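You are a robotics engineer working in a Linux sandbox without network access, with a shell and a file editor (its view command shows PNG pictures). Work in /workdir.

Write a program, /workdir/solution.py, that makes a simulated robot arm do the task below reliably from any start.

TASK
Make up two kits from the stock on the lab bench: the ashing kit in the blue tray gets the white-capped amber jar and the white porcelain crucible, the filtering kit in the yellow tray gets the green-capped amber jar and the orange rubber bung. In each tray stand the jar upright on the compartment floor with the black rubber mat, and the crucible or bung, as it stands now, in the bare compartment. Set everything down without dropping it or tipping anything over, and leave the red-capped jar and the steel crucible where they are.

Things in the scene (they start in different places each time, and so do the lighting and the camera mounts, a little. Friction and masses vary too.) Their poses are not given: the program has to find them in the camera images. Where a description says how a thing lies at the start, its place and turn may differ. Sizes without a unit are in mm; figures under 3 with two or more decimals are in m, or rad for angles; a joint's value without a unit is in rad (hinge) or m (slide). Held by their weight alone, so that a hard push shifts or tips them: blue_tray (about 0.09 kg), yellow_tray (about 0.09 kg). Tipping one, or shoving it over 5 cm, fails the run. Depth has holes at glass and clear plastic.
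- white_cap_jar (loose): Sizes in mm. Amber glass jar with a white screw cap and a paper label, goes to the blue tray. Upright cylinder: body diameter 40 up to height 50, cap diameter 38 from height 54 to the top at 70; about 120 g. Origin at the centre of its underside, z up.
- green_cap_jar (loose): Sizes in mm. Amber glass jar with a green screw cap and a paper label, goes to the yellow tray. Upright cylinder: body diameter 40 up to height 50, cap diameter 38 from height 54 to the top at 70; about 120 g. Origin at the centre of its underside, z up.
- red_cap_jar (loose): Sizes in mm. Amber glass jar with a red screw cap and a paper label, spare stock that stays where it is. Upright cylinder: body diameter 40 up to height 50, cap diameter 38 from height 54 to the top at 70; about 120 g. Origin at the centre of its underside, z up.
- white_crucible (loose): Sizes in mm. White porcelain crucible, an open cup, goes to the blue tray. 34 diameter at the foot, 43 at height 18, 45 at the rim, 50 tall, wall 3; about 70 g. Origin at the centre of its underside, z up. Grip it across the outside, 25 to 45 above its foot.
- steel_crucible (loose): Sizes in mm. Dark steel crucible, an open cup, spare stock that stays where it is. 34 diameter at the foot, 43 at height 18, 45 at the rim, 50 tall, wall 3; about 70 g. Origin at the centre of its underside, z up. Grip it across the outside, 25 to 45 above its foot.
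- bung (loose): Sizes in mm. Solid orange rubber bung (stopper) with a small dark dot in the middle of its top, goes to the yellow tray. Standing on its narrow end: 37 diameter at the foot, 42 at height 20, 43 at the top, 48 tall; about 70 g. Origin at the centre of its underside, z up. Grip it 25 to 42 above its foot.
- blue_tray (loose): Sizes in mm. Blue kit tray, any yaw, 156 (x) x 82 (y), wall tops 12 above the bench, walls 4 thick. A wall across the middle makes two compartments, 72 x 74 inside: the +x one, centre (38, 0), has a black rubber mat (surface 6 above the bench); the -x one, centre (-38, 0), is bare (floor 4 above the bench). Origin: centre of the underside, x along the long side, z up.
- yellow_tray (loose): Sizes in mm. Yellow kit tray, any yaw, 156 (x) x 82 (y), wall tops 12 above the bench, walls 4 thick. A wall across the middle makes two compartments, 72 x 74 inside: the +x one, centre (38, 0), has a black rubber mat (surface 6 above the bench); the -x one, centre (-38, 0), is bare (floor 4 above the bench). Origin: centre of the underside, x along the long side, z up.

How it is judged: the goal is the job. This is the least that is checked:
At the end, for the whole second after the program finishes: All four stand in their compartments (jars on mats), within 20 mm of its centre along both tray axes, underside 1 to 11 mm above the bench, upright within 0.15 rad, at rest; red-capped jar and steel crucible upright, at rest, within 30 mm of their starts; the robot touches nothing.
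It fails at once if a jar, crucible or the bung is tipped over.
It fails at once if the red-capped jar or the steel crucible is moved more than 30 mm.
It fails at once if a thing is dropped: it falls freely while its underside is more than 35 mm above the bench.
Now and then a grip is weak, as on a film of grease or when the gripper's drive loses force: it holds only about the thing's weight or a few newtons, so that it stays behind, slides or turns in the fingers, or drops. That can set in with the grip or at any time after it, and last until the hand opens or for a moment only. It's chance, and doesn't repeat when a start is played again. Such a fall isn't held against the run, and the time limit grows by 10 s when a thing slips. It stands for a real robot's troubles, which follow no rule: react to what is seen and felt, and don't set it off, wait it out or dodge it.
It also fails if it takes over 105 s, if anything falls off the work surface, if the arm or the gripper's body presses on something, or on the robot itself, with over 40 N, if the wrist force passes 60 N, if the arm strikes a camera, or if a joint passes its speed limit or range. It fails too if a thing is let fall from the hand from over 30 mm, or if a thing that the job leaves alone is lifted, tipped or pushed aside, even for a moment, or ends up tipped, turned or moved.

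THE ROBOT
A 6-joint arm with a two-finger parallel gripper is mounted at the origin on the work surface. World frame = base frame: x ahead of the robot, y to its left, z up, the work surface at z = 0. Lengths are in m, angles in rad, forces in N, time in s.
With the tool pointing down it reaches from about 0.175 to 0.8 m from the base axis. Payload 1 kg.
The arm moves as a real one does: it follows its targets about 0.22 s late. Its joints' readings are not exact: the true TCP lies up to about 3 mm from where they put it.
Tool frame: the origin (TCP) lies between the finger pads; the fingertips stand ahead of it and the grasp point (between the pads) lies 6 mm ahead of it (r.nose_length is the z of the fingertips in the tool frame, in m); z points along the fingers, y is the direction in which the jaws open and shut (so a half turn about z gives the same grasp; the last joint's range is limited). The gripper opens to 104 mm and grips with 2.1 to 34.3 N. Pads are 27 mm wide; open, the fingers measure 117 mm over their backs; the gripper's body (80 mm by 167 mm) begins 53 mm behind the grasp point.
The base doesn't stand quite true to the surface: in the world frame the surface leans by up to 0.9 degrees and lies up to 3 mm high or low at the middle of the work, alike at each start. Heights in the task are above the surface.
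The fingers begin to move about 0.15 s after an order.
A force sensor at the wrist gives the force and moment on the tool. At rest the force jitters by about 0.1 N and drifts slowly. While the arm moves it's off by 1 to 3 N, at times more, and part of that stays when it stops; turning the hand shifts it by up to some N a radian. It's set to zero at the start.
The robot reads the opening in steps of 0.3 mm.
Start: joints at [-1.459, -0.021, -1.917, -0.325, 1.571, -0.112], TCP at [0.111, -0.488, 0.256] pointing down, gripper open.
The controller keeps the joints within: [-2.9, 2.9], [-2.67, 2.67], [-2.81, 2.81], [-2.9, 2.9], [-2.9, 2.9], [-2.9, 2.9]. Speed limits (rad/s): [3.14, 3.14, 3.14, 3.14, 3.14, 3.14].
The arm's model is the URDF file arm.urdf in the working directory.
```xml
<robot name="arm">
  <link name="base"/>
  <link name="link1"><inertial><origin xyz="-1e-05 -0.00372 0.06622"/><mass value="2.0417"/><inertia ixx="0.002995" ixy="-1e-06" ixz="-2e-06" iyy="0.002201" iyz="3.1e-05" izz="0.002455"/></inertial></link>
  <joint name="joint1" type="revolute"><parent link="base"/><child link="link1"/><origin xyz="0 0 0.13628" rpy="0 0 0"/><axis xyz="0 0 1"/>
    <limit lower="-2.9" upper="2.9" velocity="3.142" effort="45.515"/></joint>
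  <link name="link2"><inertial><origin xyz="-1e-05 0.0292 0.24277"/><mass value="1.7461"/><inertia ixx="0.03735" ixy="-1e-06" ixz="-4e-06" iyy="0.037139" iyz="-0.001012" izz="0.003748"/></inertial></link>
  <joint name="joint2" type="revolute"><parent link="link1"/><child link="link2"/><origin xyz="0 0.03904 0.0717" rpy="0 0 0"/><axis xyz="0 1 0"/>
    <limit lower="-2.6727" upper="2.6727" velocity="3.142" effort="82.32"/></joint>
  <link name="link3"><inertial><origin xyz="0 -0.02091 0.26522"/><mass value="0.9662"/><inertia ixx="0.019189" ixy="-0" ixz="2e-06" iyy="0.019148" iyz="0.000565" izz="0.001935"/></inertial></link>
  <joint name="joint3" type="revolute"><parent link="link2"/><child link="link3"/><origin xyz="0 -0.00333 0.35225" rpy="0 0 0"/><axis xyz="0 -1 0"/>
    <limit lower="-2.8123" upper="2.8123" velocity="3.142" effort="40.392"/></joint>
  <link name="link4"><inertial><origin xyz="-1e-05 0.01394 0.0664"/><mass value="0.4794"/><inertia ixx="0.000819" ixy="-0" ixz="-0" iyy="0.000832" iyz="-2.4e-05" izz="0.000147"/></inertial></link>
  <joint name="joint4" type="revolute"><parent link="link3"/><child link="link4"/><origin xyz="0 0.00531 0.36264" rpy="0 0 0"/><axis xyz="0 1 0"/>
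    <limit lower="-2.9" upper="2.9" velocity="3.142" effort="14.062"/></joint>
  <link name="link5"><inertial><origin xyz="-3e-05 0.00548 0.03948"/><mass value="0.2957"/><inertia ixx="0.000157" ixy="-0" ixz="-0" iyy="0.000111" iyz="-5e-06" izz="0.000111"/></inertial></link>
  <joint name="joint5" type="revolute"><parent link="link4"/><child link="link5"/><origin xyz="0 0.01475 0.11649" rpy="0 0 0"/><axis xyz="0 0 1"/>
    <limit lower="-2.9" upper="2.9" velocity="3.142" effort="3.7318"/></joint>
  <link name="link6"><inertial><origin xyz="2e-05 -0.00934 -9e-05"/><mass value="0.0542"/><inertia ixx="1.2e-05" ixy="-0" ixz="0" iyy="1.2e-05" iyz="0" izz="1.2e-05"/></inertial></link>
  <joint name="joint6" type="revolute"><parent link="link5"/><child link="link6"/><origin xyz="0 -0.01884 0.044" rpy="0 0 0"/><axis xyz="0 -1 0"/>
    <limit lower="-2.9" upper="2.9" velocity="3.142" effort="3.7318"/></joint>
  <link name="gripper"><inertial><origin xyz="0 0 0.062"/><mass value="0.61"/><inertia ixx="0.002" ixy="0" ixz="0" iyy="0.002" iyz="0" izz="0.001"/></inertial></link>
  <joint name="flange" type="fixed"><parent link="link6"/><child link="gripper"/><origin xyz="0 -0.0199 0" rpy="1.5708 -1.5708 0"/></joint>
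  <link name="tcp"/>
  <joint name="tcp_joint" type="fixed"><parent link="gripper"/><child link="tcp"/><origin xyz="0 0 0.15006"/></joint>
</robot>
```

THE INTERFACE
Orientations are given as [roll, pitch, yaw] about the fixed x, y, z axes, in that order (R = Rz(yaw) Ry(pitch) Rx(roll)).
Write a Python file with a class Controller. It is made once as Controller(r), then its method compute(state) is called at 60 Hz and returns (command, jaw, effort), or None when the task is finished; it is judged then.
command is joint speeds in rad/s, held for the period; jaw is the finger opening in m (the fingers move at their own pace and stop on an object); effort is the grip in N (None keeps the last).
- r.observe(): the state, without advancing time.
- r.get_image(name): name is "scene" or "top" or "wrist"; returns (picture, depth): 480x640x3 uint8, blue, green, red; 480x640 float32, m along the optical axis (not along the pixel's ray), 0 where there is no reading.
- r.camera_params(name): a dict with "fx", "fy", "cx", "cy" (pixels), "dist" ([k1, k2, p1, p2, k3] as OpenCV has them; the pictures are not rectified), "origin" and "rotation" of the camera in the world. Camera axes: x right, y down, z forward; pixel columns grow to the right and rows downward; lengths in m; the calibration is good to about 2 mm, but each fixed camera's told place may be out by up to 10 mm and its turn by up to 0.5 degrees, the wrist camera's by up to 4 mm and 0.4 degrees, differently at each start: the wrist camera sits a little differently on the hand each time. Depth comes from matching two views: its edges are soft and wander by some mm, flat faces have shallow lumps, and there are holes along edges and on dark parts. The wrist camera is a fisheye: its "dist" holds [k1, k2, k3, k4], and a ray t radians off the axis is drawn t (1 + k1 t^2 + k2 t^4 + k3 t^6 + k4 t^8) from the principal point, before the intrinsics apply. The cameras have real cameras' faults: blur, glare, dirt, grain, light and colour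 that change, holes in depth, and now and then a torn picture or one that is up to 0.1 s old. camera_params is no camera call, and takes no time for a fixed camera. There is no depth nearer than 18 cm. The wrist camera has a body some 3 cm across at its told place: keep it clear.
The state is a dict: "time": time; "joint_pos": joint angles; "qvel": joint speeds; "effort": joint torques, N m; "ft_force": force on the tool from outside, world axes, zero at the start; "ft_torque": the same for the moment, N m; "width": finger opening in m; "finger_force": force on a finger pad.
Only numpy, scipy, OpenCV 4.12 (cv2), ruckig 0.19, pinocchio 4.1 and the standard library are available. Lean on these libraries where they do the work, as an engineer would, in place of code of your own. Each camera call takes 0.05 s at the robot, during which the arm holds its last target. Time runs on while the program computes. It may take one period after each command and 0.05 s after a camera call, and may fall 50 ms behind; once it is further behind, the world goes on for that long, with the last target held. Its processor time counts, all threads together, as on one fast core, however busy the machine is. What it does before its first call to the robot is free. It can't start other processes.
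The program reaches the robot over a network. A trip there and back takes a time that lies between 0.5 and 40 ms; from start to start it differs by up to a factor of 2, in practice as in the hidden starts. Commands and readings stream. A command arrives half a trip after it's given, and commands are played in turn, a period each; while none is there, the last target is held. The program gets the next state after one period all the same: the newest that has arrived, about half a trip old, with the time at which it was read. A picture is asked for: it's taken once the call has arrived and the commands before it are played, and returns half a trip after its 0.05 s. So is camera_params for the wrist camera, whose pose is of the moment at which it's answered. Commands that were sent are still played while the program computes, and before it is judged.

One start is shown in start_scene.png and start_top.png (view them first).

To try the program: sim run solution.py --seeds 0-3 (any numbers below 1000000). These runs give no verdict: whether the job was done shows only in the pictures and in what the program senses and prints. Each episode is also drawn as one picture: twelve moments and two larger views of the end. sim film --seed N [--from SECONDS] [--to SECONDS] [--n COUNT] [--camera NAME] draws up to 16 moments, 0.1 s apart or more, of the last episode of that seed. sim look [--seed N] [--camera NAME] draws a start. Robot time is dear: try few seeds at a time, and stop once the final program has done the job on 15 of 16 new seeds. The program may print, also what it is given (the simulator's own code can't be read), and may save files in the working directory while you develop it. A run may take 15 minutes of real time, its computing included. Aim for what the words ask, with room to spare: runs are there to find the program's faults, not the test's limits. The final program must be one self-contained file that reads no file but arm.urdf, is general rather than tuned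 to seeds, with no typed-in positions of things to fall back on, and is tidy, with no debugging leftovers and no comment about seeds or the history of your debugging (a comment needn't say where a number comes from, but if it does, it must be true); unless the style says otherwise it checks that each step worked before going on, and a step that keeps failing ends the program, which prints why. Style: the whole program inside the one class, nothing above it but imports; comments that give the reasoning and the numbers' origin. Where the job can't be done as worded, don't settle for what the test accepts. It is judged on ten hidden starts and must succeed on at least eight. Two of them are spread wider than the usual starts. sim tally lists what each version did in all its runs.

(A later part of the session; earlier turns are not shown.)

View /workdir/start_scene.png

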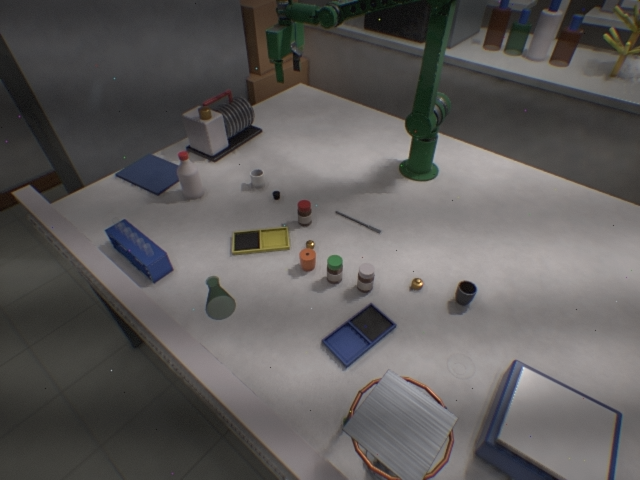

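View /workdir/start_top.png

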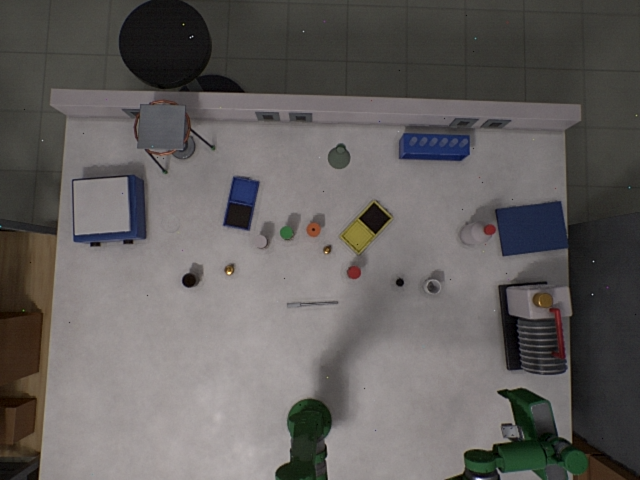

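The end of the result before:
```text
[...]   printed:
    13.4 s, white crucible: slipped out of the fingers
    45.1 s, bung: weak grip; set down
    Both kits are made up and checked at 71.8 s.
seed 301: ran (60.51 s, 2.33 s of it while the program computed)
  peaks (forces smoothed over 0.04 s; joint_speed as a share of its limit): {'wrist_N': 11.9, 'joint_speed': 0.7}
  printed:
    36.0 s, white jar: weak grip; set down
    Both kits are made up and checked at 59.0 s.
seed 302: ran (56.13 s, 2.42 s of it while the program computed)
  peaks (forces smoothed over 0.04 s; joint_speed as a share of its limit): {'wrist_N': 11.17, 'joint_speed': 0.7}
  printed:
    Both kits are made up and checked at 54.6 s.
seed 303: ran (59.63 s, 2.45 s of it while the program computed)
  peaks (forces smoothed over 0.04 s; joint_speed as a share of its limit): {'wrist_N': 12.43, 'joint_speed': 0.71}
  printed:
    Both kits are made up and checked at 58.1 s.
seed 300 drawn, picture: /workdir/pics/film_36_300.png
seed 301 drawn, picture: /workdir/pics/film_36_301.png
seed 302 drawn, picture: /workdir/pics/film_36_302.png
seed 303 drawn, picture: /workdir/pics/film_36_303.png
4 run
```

```bash
cd /workdir; sim run solution.py --seeds 304-307; cat > ends.py <<'E'
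import cv2,glob,sys,numpy as np
o=[]
for s in sys.argv[1:]:
    a=cv2.imread(sorted(glob.glob(f'pics/film_*_{s}.png'))[-1])
    r=np.hstack([cv2.resize(a[40:200,40:280],(390,260)),cv2.resize(a[490:650,940:1180],(390,260)),cv2.resize(a[760:1000,140:600],(498,260)),cv2.resize(a[800:980,720:1080],(520,260))]); cv2.putText(r,s,(5,20),0,.7,(0,0,255),2); o.append(r)
cv2.imwrite('m.png',np.vstack(o))
E
python3 ends.py 300 301 302 303 304 305 306 307
```

View /workdir/m.png

```text
seed 304: ran (60.96 s, 2.29 s of it while the program computed)
  peaks (forces smoothed over 0.04 s; joint_speed as a share of its limit): {'wrist_N': 9.38, 'joint_speed': 0.71}
  printed:
    Both kits are made up and checked at 59.3 s.
seed 305: ran (61.71 s, 2.42 s of it while the program computed)
  peaks (forces smoothed over 0.04 s; joint_speed as a share of its limit): {'wrist_N': 8.81, 'joint_speed': 0.71}
  printed:
    Both kits are made up and checked at 60.2 s.
seed 306: ran (65.04 s, 2.58 s of it while the program computed)
  peaks (forces smoothed over 0.04 s; joint_speed as a share of its limit): {'wrist_N': 9.5, 'joint_speed': 0.71}
  printed:
    37.2 s, white crucible: weak grip; set down
    Both kits are made up and checked at 63.5 s.
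seed 307: ran (63.38 s, 2.28 s of it while the program computed)
  peaks (forces smoothed over 0.04 s; joint_speed as a share of its limit): {'wrist_N': 10.52, 'joint_speed': 0.71}
  printed:
    25.2 s, green jar: weak grip; set down
    Both kits are made up and checked at 61.8 s.
seed 304 drawn, picture: /workdir/pics/film_40_304.png
seed 305 drawn, picture: /workdir/pics/film_40_305.png
seed 306 drawn, picture: /workdir/pics/film_40_306.png
seed 307 drawn, picture: /workdir/pics/film_40_307.png
4 run
```

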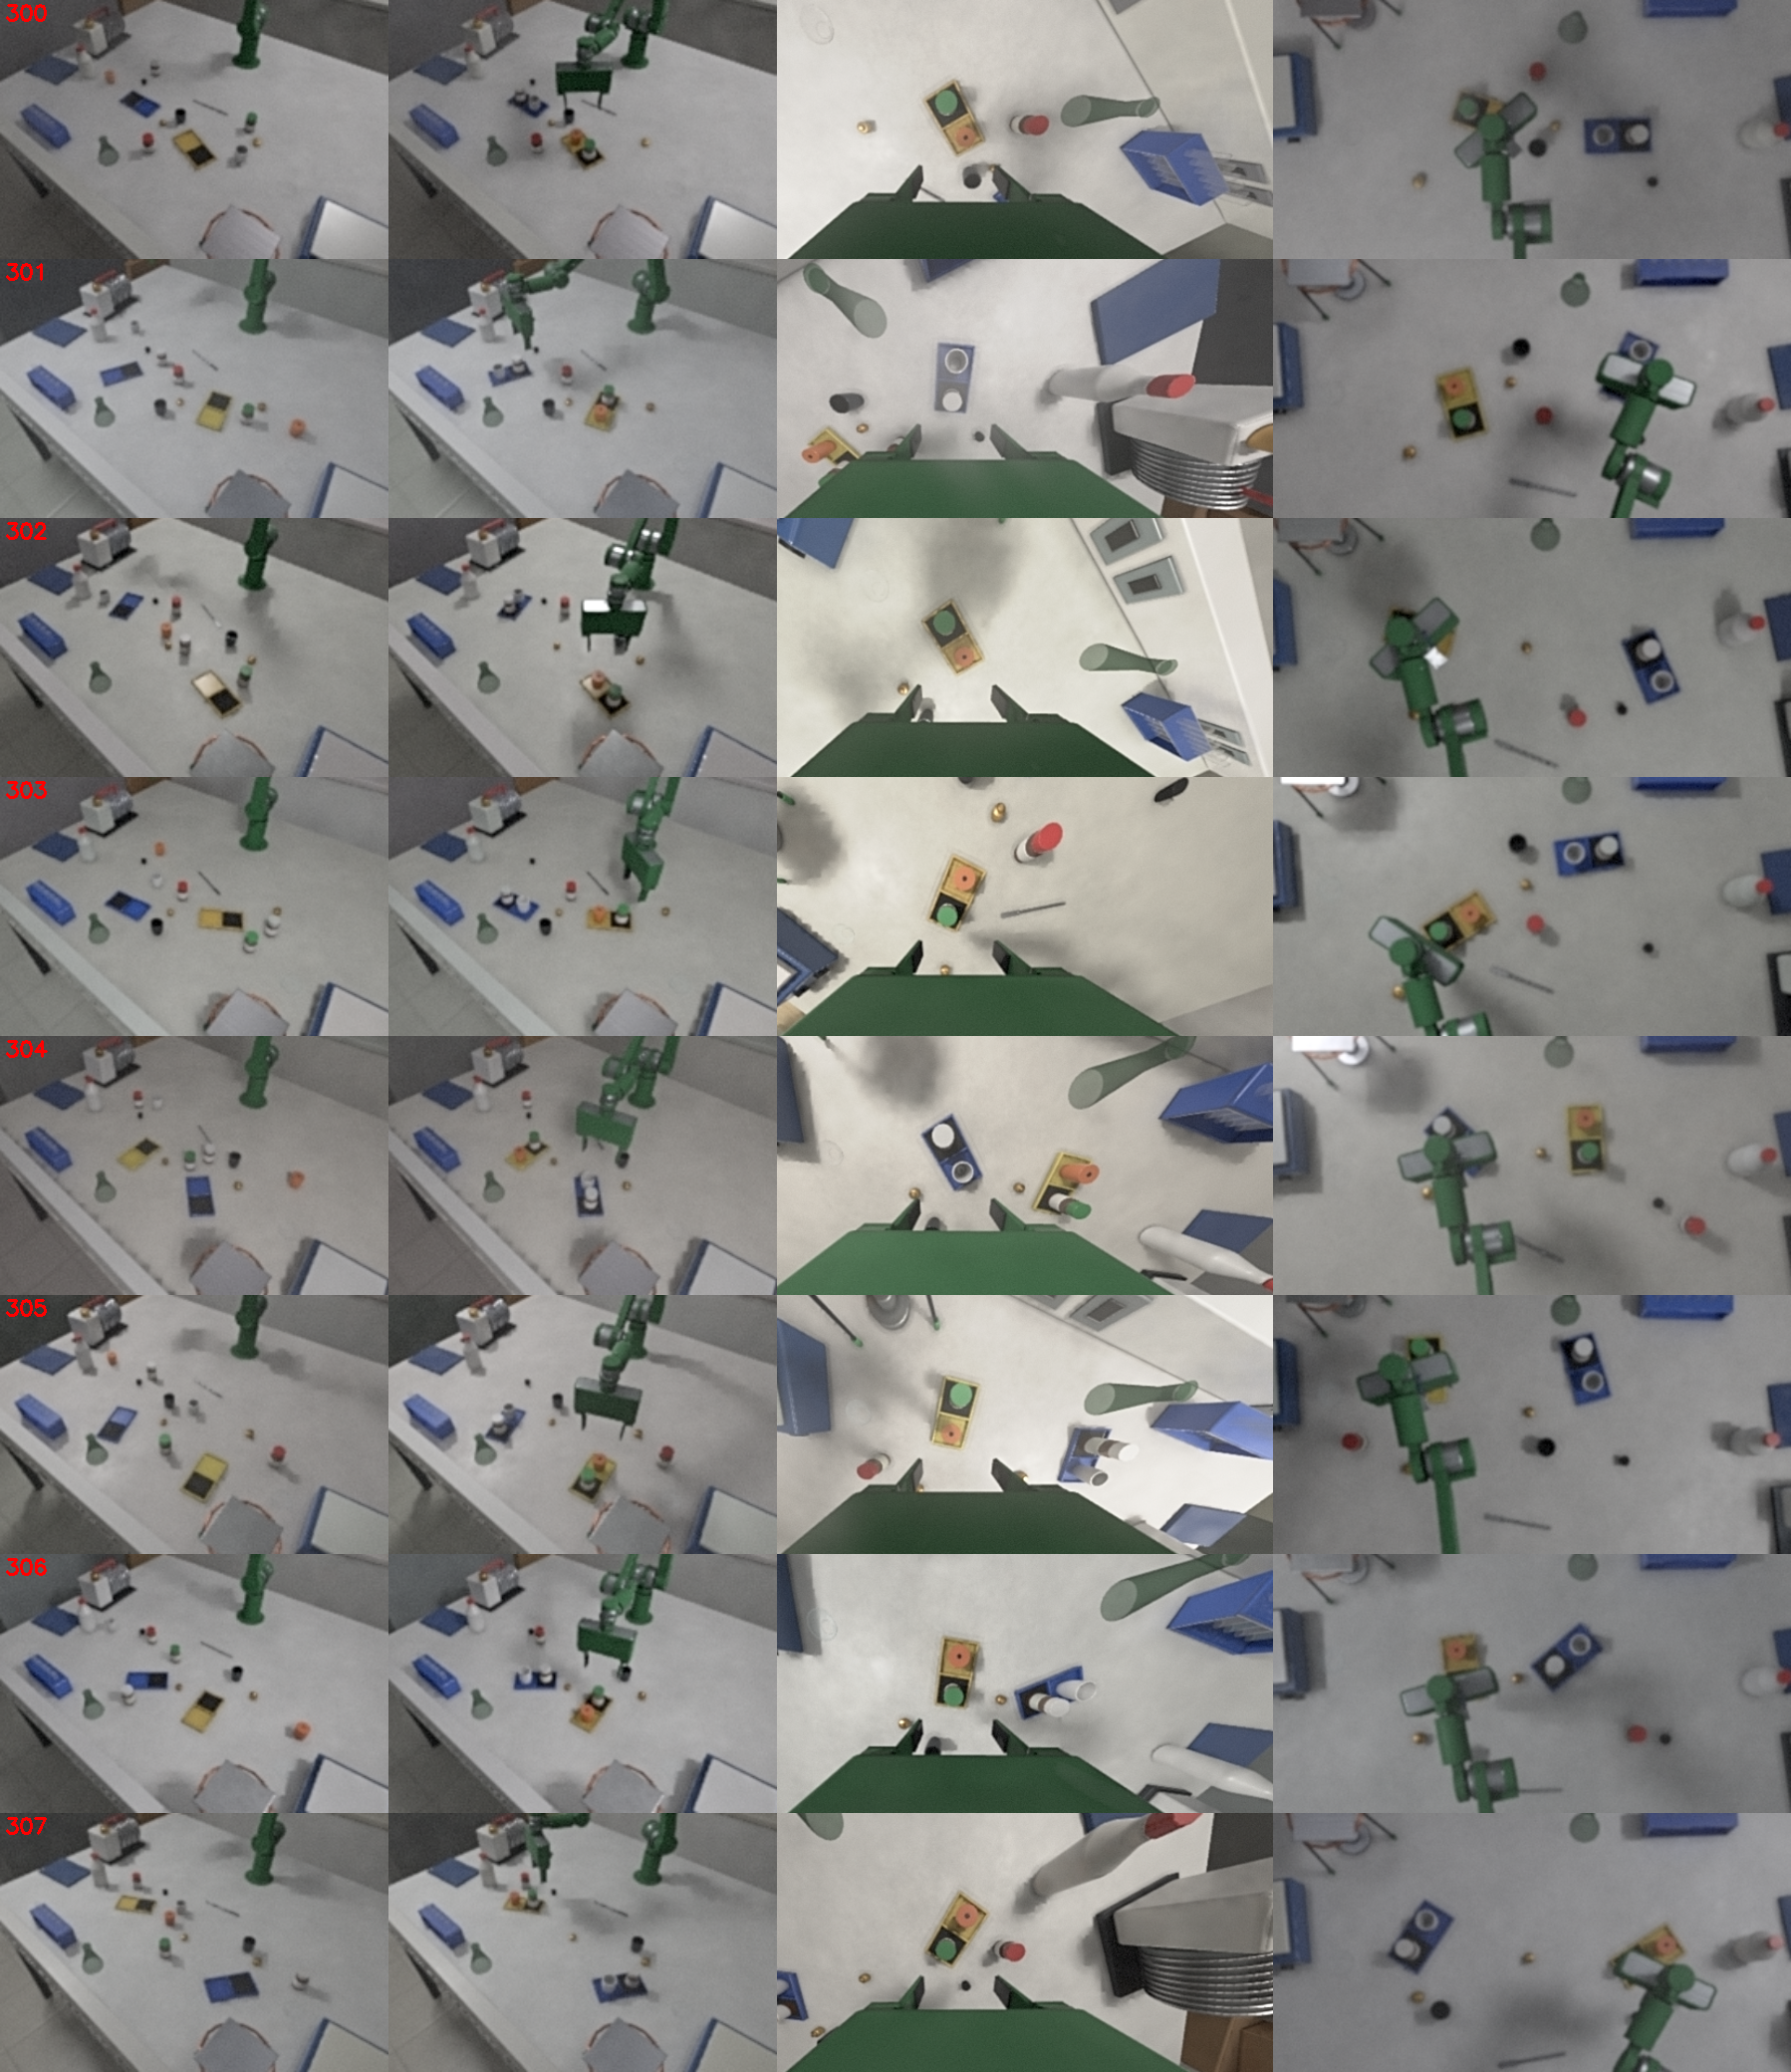

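```bash
cd /workdir; sim run solution.py --seeds 308-311 | grep -v drawn; sim run solution.py --seeds 312-315 | grep -v drawn; python3 ends.py 308 309 310 311 312 313 314 315
```

View /workdir/m.png

```text
seed 308: ran (75.63 s, 3.48 s of it while the program computed)
  peaks (forces smoothed over 0.04 s; joint_speed as a share of its limit): {'wrist_N': 11.56, 'joint_speed': 0.71}
  printed:
    52.8 s, white crucible: weak grip; set down
    60.6 s, white crucible: weak grip; set down
    Both kits are made up and checked at 74.1 s.
seed 309: ran (70.73 s, 2.8 s of it while the program computed)
  peaks (forces smoothed over 0.04 s; joint_speed as a share of its limit): {'wrist_N': 10.83, 'joint_speed': 0.7}
  printed:
    16.5 s, green jar: weak grip; set down
    Both kits are made up and checked at 69.2 s.
seed 310: ran (64.18 s, 2.48 s of it while the program computed)
  peaks (forces smoothed over 0.04 s; joint_speed as a share of its limit): {'wrist_N': 11.02, 'joint_speed': 0.71}
  printed:
    38.0 s, white crucible: slipped out of the fingers
    Both kits are made up and checked at 62.6 s.
seed 311: ran (68.34 s, 3.32 s of it while the program computed)
  peaks (forces smoothed over 0.04 s; joint_speed as a share of its limit): {'wrist_N': 9.52, 'joint_speed': 0.71}
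  printed:
    43.6 s, green jar: weak grip; set down
    Both kits are made up and checked at 66.8 s.
4 run
seed 312: ran (72.39 s, 2.89 s of it while the program computed)
  peaks (forces smoothed over 0.04 s; joint_speed as a share of its limit): {'wrist_N': 8.25, 'joint_speed': 0.7}
  printed:
    26.1 s, white crucible: weak grip; set down
    32.6 s, white crucible: weak grip; set down
    Both kits are made up and checked at 70.9 s.
seed 313: ran (61.22 s, 2.25 s of it while the program computed)
  peaks (forces smoothed over 0.04 s; joint_speed as a share of its limit): {'wrist_N': 12.25, 'joint_speed': 0.71}
  printed:
    Both kits are made up and checked at 59.7 s.
seed 314: ran (61.07 s, 3.23 s of it while the program computed)
  peaks (forces smoothed over 0.04 s; joint_speed as a share of its limit): {'wrist_N': 11.55, 'joint_speed': 0.71}
  printed:
    Both kits are made up and checked at 59.5 s.
seed 315: ran (59.34 s, 2.33 s of it while the program computed)
  peaks (forces smoothed over 0.04 s; joint_speed as a share of its limit): {'wrist_N': 11.98, 'joint_speed': 0.71}
  printed:
    Both kits are made up and checked at 57.8 s.
4 run
```

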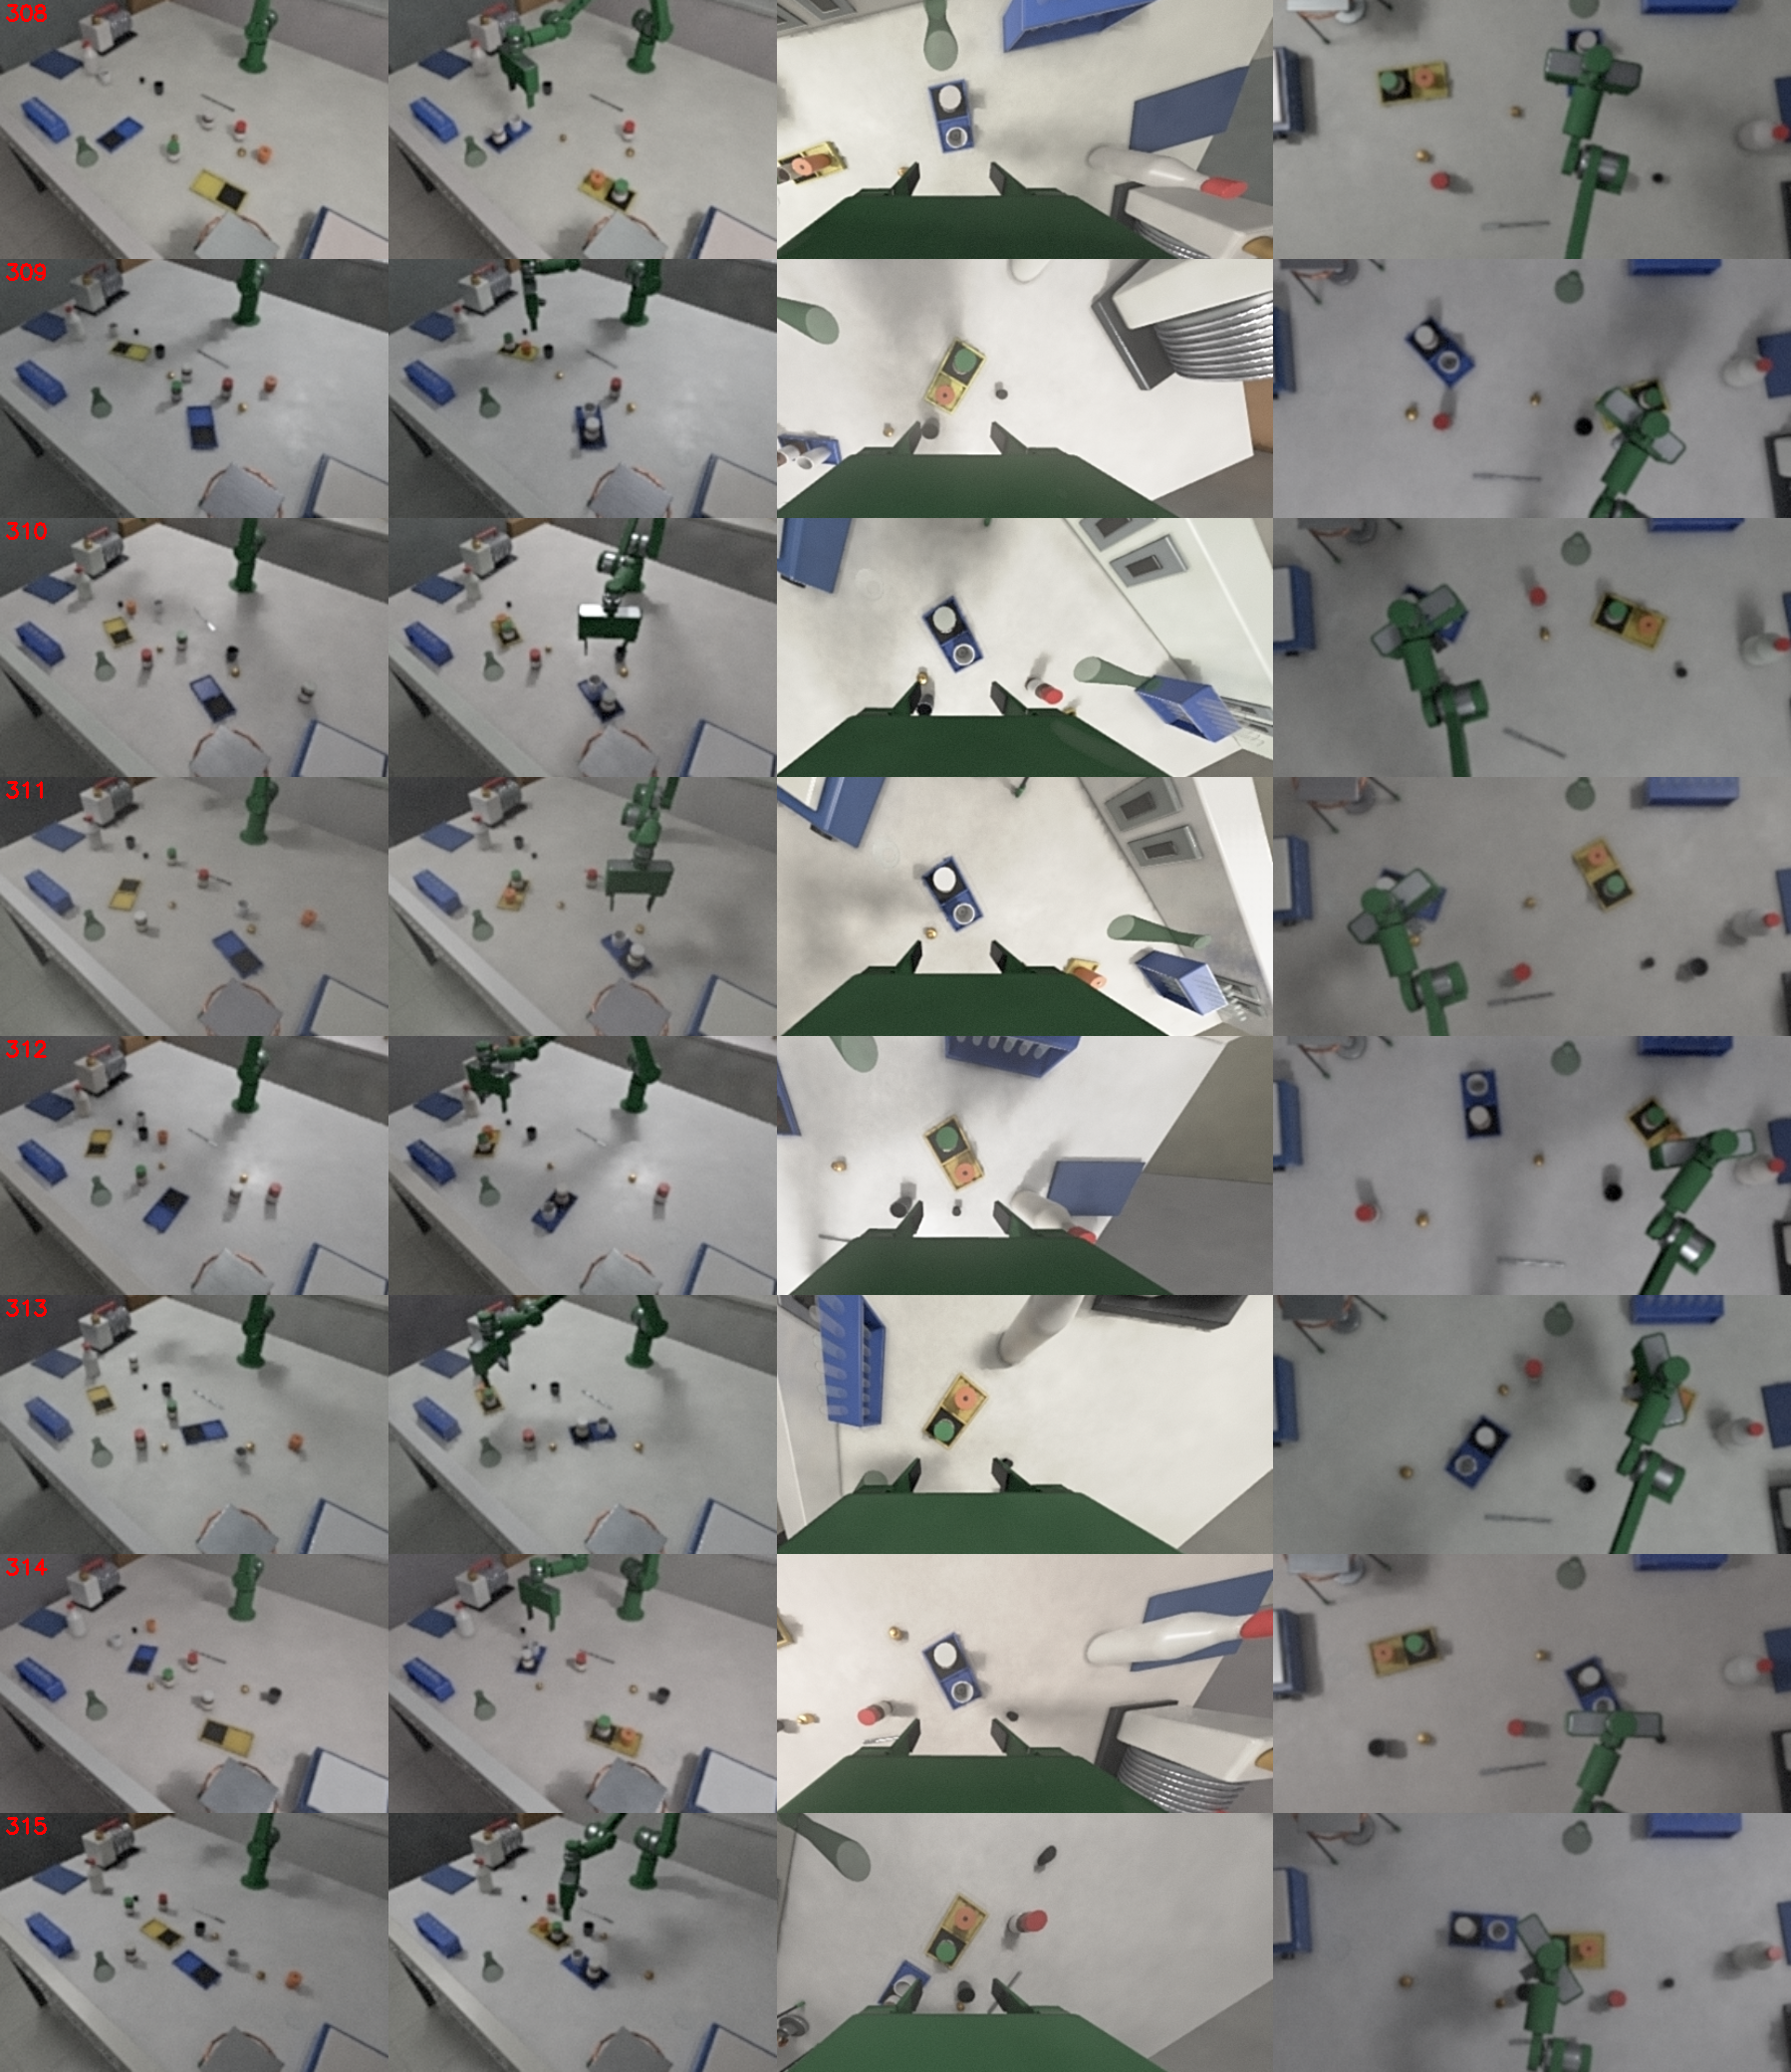

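```bash
cd /workdir; sim tally; sed -n 1,83p solution.py; grep -n -i -E "seed|debug|pickle|open\(" solution.py; rm -rf d ed*.py v[0-9].py dev.py mkdev.py inj.py st.py off.py feat.py u.py ends.py grab.py probe.py m.png m2.png __pycache__; ls
```

```text
version 1, grab.py: 2 runs, on seeds 1-2; peak wrist force 0 N, highest fall 0 mm, largest shift of a thing to be left alone 0 mm
version 2, grab.py: 12 runs, on seeds 3-14; peak wrist force 0 N, highest fall 0 mm, largest shift of a thing to be left alone 0 mm
version 3, probe.py: 1 runs, on seeds 2; peak wrist force 10 N, highest fall 0 mm, largest shift of a thing to be left alone 0 mm
version 4, dev.py: 2 runs, on seeds 1-2; peak wrist force 10 N, highest fall 0 mm, largest shift of a thing to be left alone 0 mm
version 5, dev.py: 4 runs, on seeds 10,12-14; peak wrist force 10 N, highest fall 2 mm, largest shift of a thing to be left alone 0 mm
version 6, dev.py: 3 runs, on seeds 20-22; peak wrist force 10 N, highest fall 15 mm, largest shift of a thing to be left alone 0 mm
version 7, solution.py: 4 runs, on seeds 100-103; peak wrist force 11 N, highest fall 0 mm, largest shift of a thing to be left alone 0 mm
version 8, solution.py: 4 runs, on seeds 200-203; peak wrist force 37 N, highest fall 5 mm, largest shift of a thing to be left alone 0 mm
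version 9, solution.py as it stands: 16 runs, on seeds 300-315; peak wrist force 12 N, highest fall 6 mm, largest shift of a thing to be left alone 0 mm
from collections import deque
from types import SimpleNamespace

import cv2
import numpy as np
import pinocchio as pin
import ruckig
from scipy import ndimage, optimize, sparse, spatial
from scipy.sparse import csgraph


class Controller:
    """Makes up the ashing kit and the filtering kit.

    The fixed cameras give a rough map of the bench; the wrist camera then measures each tray and
    each thing from close by. A thing is gripped near its top and carried low, round the other
    things, so that if the grip gives way it lands on its foot on free bench and can be picked up
    again. Every set-down is felt with the force sensor and then checked with the wrist camera.

    The job is one generator that yields the joint speeds of each period. A hand pose is
    (x, y, z, spin): the TCP, pointing down, and its yaw counted from straight away from the base.
    Units are m, rad, N and s.
    """

    class Failure(Exception):
        """The job can't go on."""

    class Setback(Exception):
        """A step went wrong, and may be tried again."""

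    DT = 1 / 60
    ATTEMPTS = 6

    # Sizes from the task. `width` is the diameter where the pads hold. `grip` is the height of the
    # grasp point: within the allowed band (on the cap, for a jar), and so high that the fingertips
    # overlap the thing by less than the carrying height. A thing that slides out is then free of
    # the fingers before it lands, and isn't dragged over.
    JAR = SimpleNamespace(height=0.070, radius=0.020, width=0.038, grip=0.063)
    CRUCIBLE = SimpleNamespace(height=0.050, radius=0.0225, width=0.045, grip=0.041)
    BUNG = SimpleNamespace(height=0.048, radius=0.0215, width=0.043, grip=0.039)
    SHAPES = {"white jar": JAR, "green jar": JAR, "red jar": JAR, "bung": BUNG,
              "white crucible": CRUCIBLE, "steel crucible": CRUCIBLE}
    # Thing: its tray, the compartment's centre along the tray's x axis, and its floor's height.
    KITS = {"white jar": ("blue", 0.038, 0.006), "white crucible": ("blue", -0.038, 0.004),
            "green jar": ("yellow", 0.038, 0.006), "bung": ("yellow", -0.038, 0.004)}
    TRAYS = ("blue", "yellow")
    TRAY_HALF = np.array([0.078, 0.041])

    GRASP_POINT = 0.006     # ahead of the TCP
    WIDE = 0.104            # jaws fully open, out of the wrist camera's way
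    GAP = 0.013             # between each open pad and the thing
    EFFORT = 20.0           # more than ten times the weight of a jar
    MAX_SPIN = 1.75         # gives every jaw direction, and keeps the camera from under the wrist
    HOVER = 0.15            # TCP height at which a jar's cap is beyond the 18 cm of blind depth
    # Heights of a carried thing's underside. The first clears the 12 mm tray walls, and is less
    # than a harmful fall; the others pass over small things, jars and tall things if they must.
    CARRY = (0.027, 0.055, 0.100, 0.150, 0.220)
    MARGIN = 0.012          # least sideways clearance: map error plus corner cutting by the lag

    # The map covers all that the hand can reach ahead; a cell is one pixel of the top camera.
    CELL = 0.003
    MAP_ORIGIN = np.array([-0.06, -0.75])
    MAP_SHAPE = (330, 500)

    def __init__(self, r):
        self.model = pin.buildModelFromUrdf("arm.urdf")
        self.data = self.model.createData()
        self.tcp = self.model.getFrameId("tcp")
        self.cells = self.MAP_ORIGIN + self.CELL * np.moveaxis(np.indices(self.MAP_SHAPE), 0, -1)
        self.r = r
        self.state = r.observe()
        self.wrenches = deque(maxlen=7)
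        self.q = None                   # the joint target, that is the sum of the commands
        self.jaw = self.WIDE
        self.rays = {}
        self.camera_bias = np.zeros(2)  # error of the wrist camera's told place, in the hand
        self.things = {}                # name: (x, y)
        self.trays = {}                 # name: (x, y, yaw)
        self.tray_bench = {}            # name: z of the bench under the tray
        self.delivered = set()          # things that were last set down in their compartments
        self.clutter = None             # rows of (x, y, height)
        self.job = self.make_kits()

arm.urdf
pics
solution.py
start_scene.png
start_top.png
```

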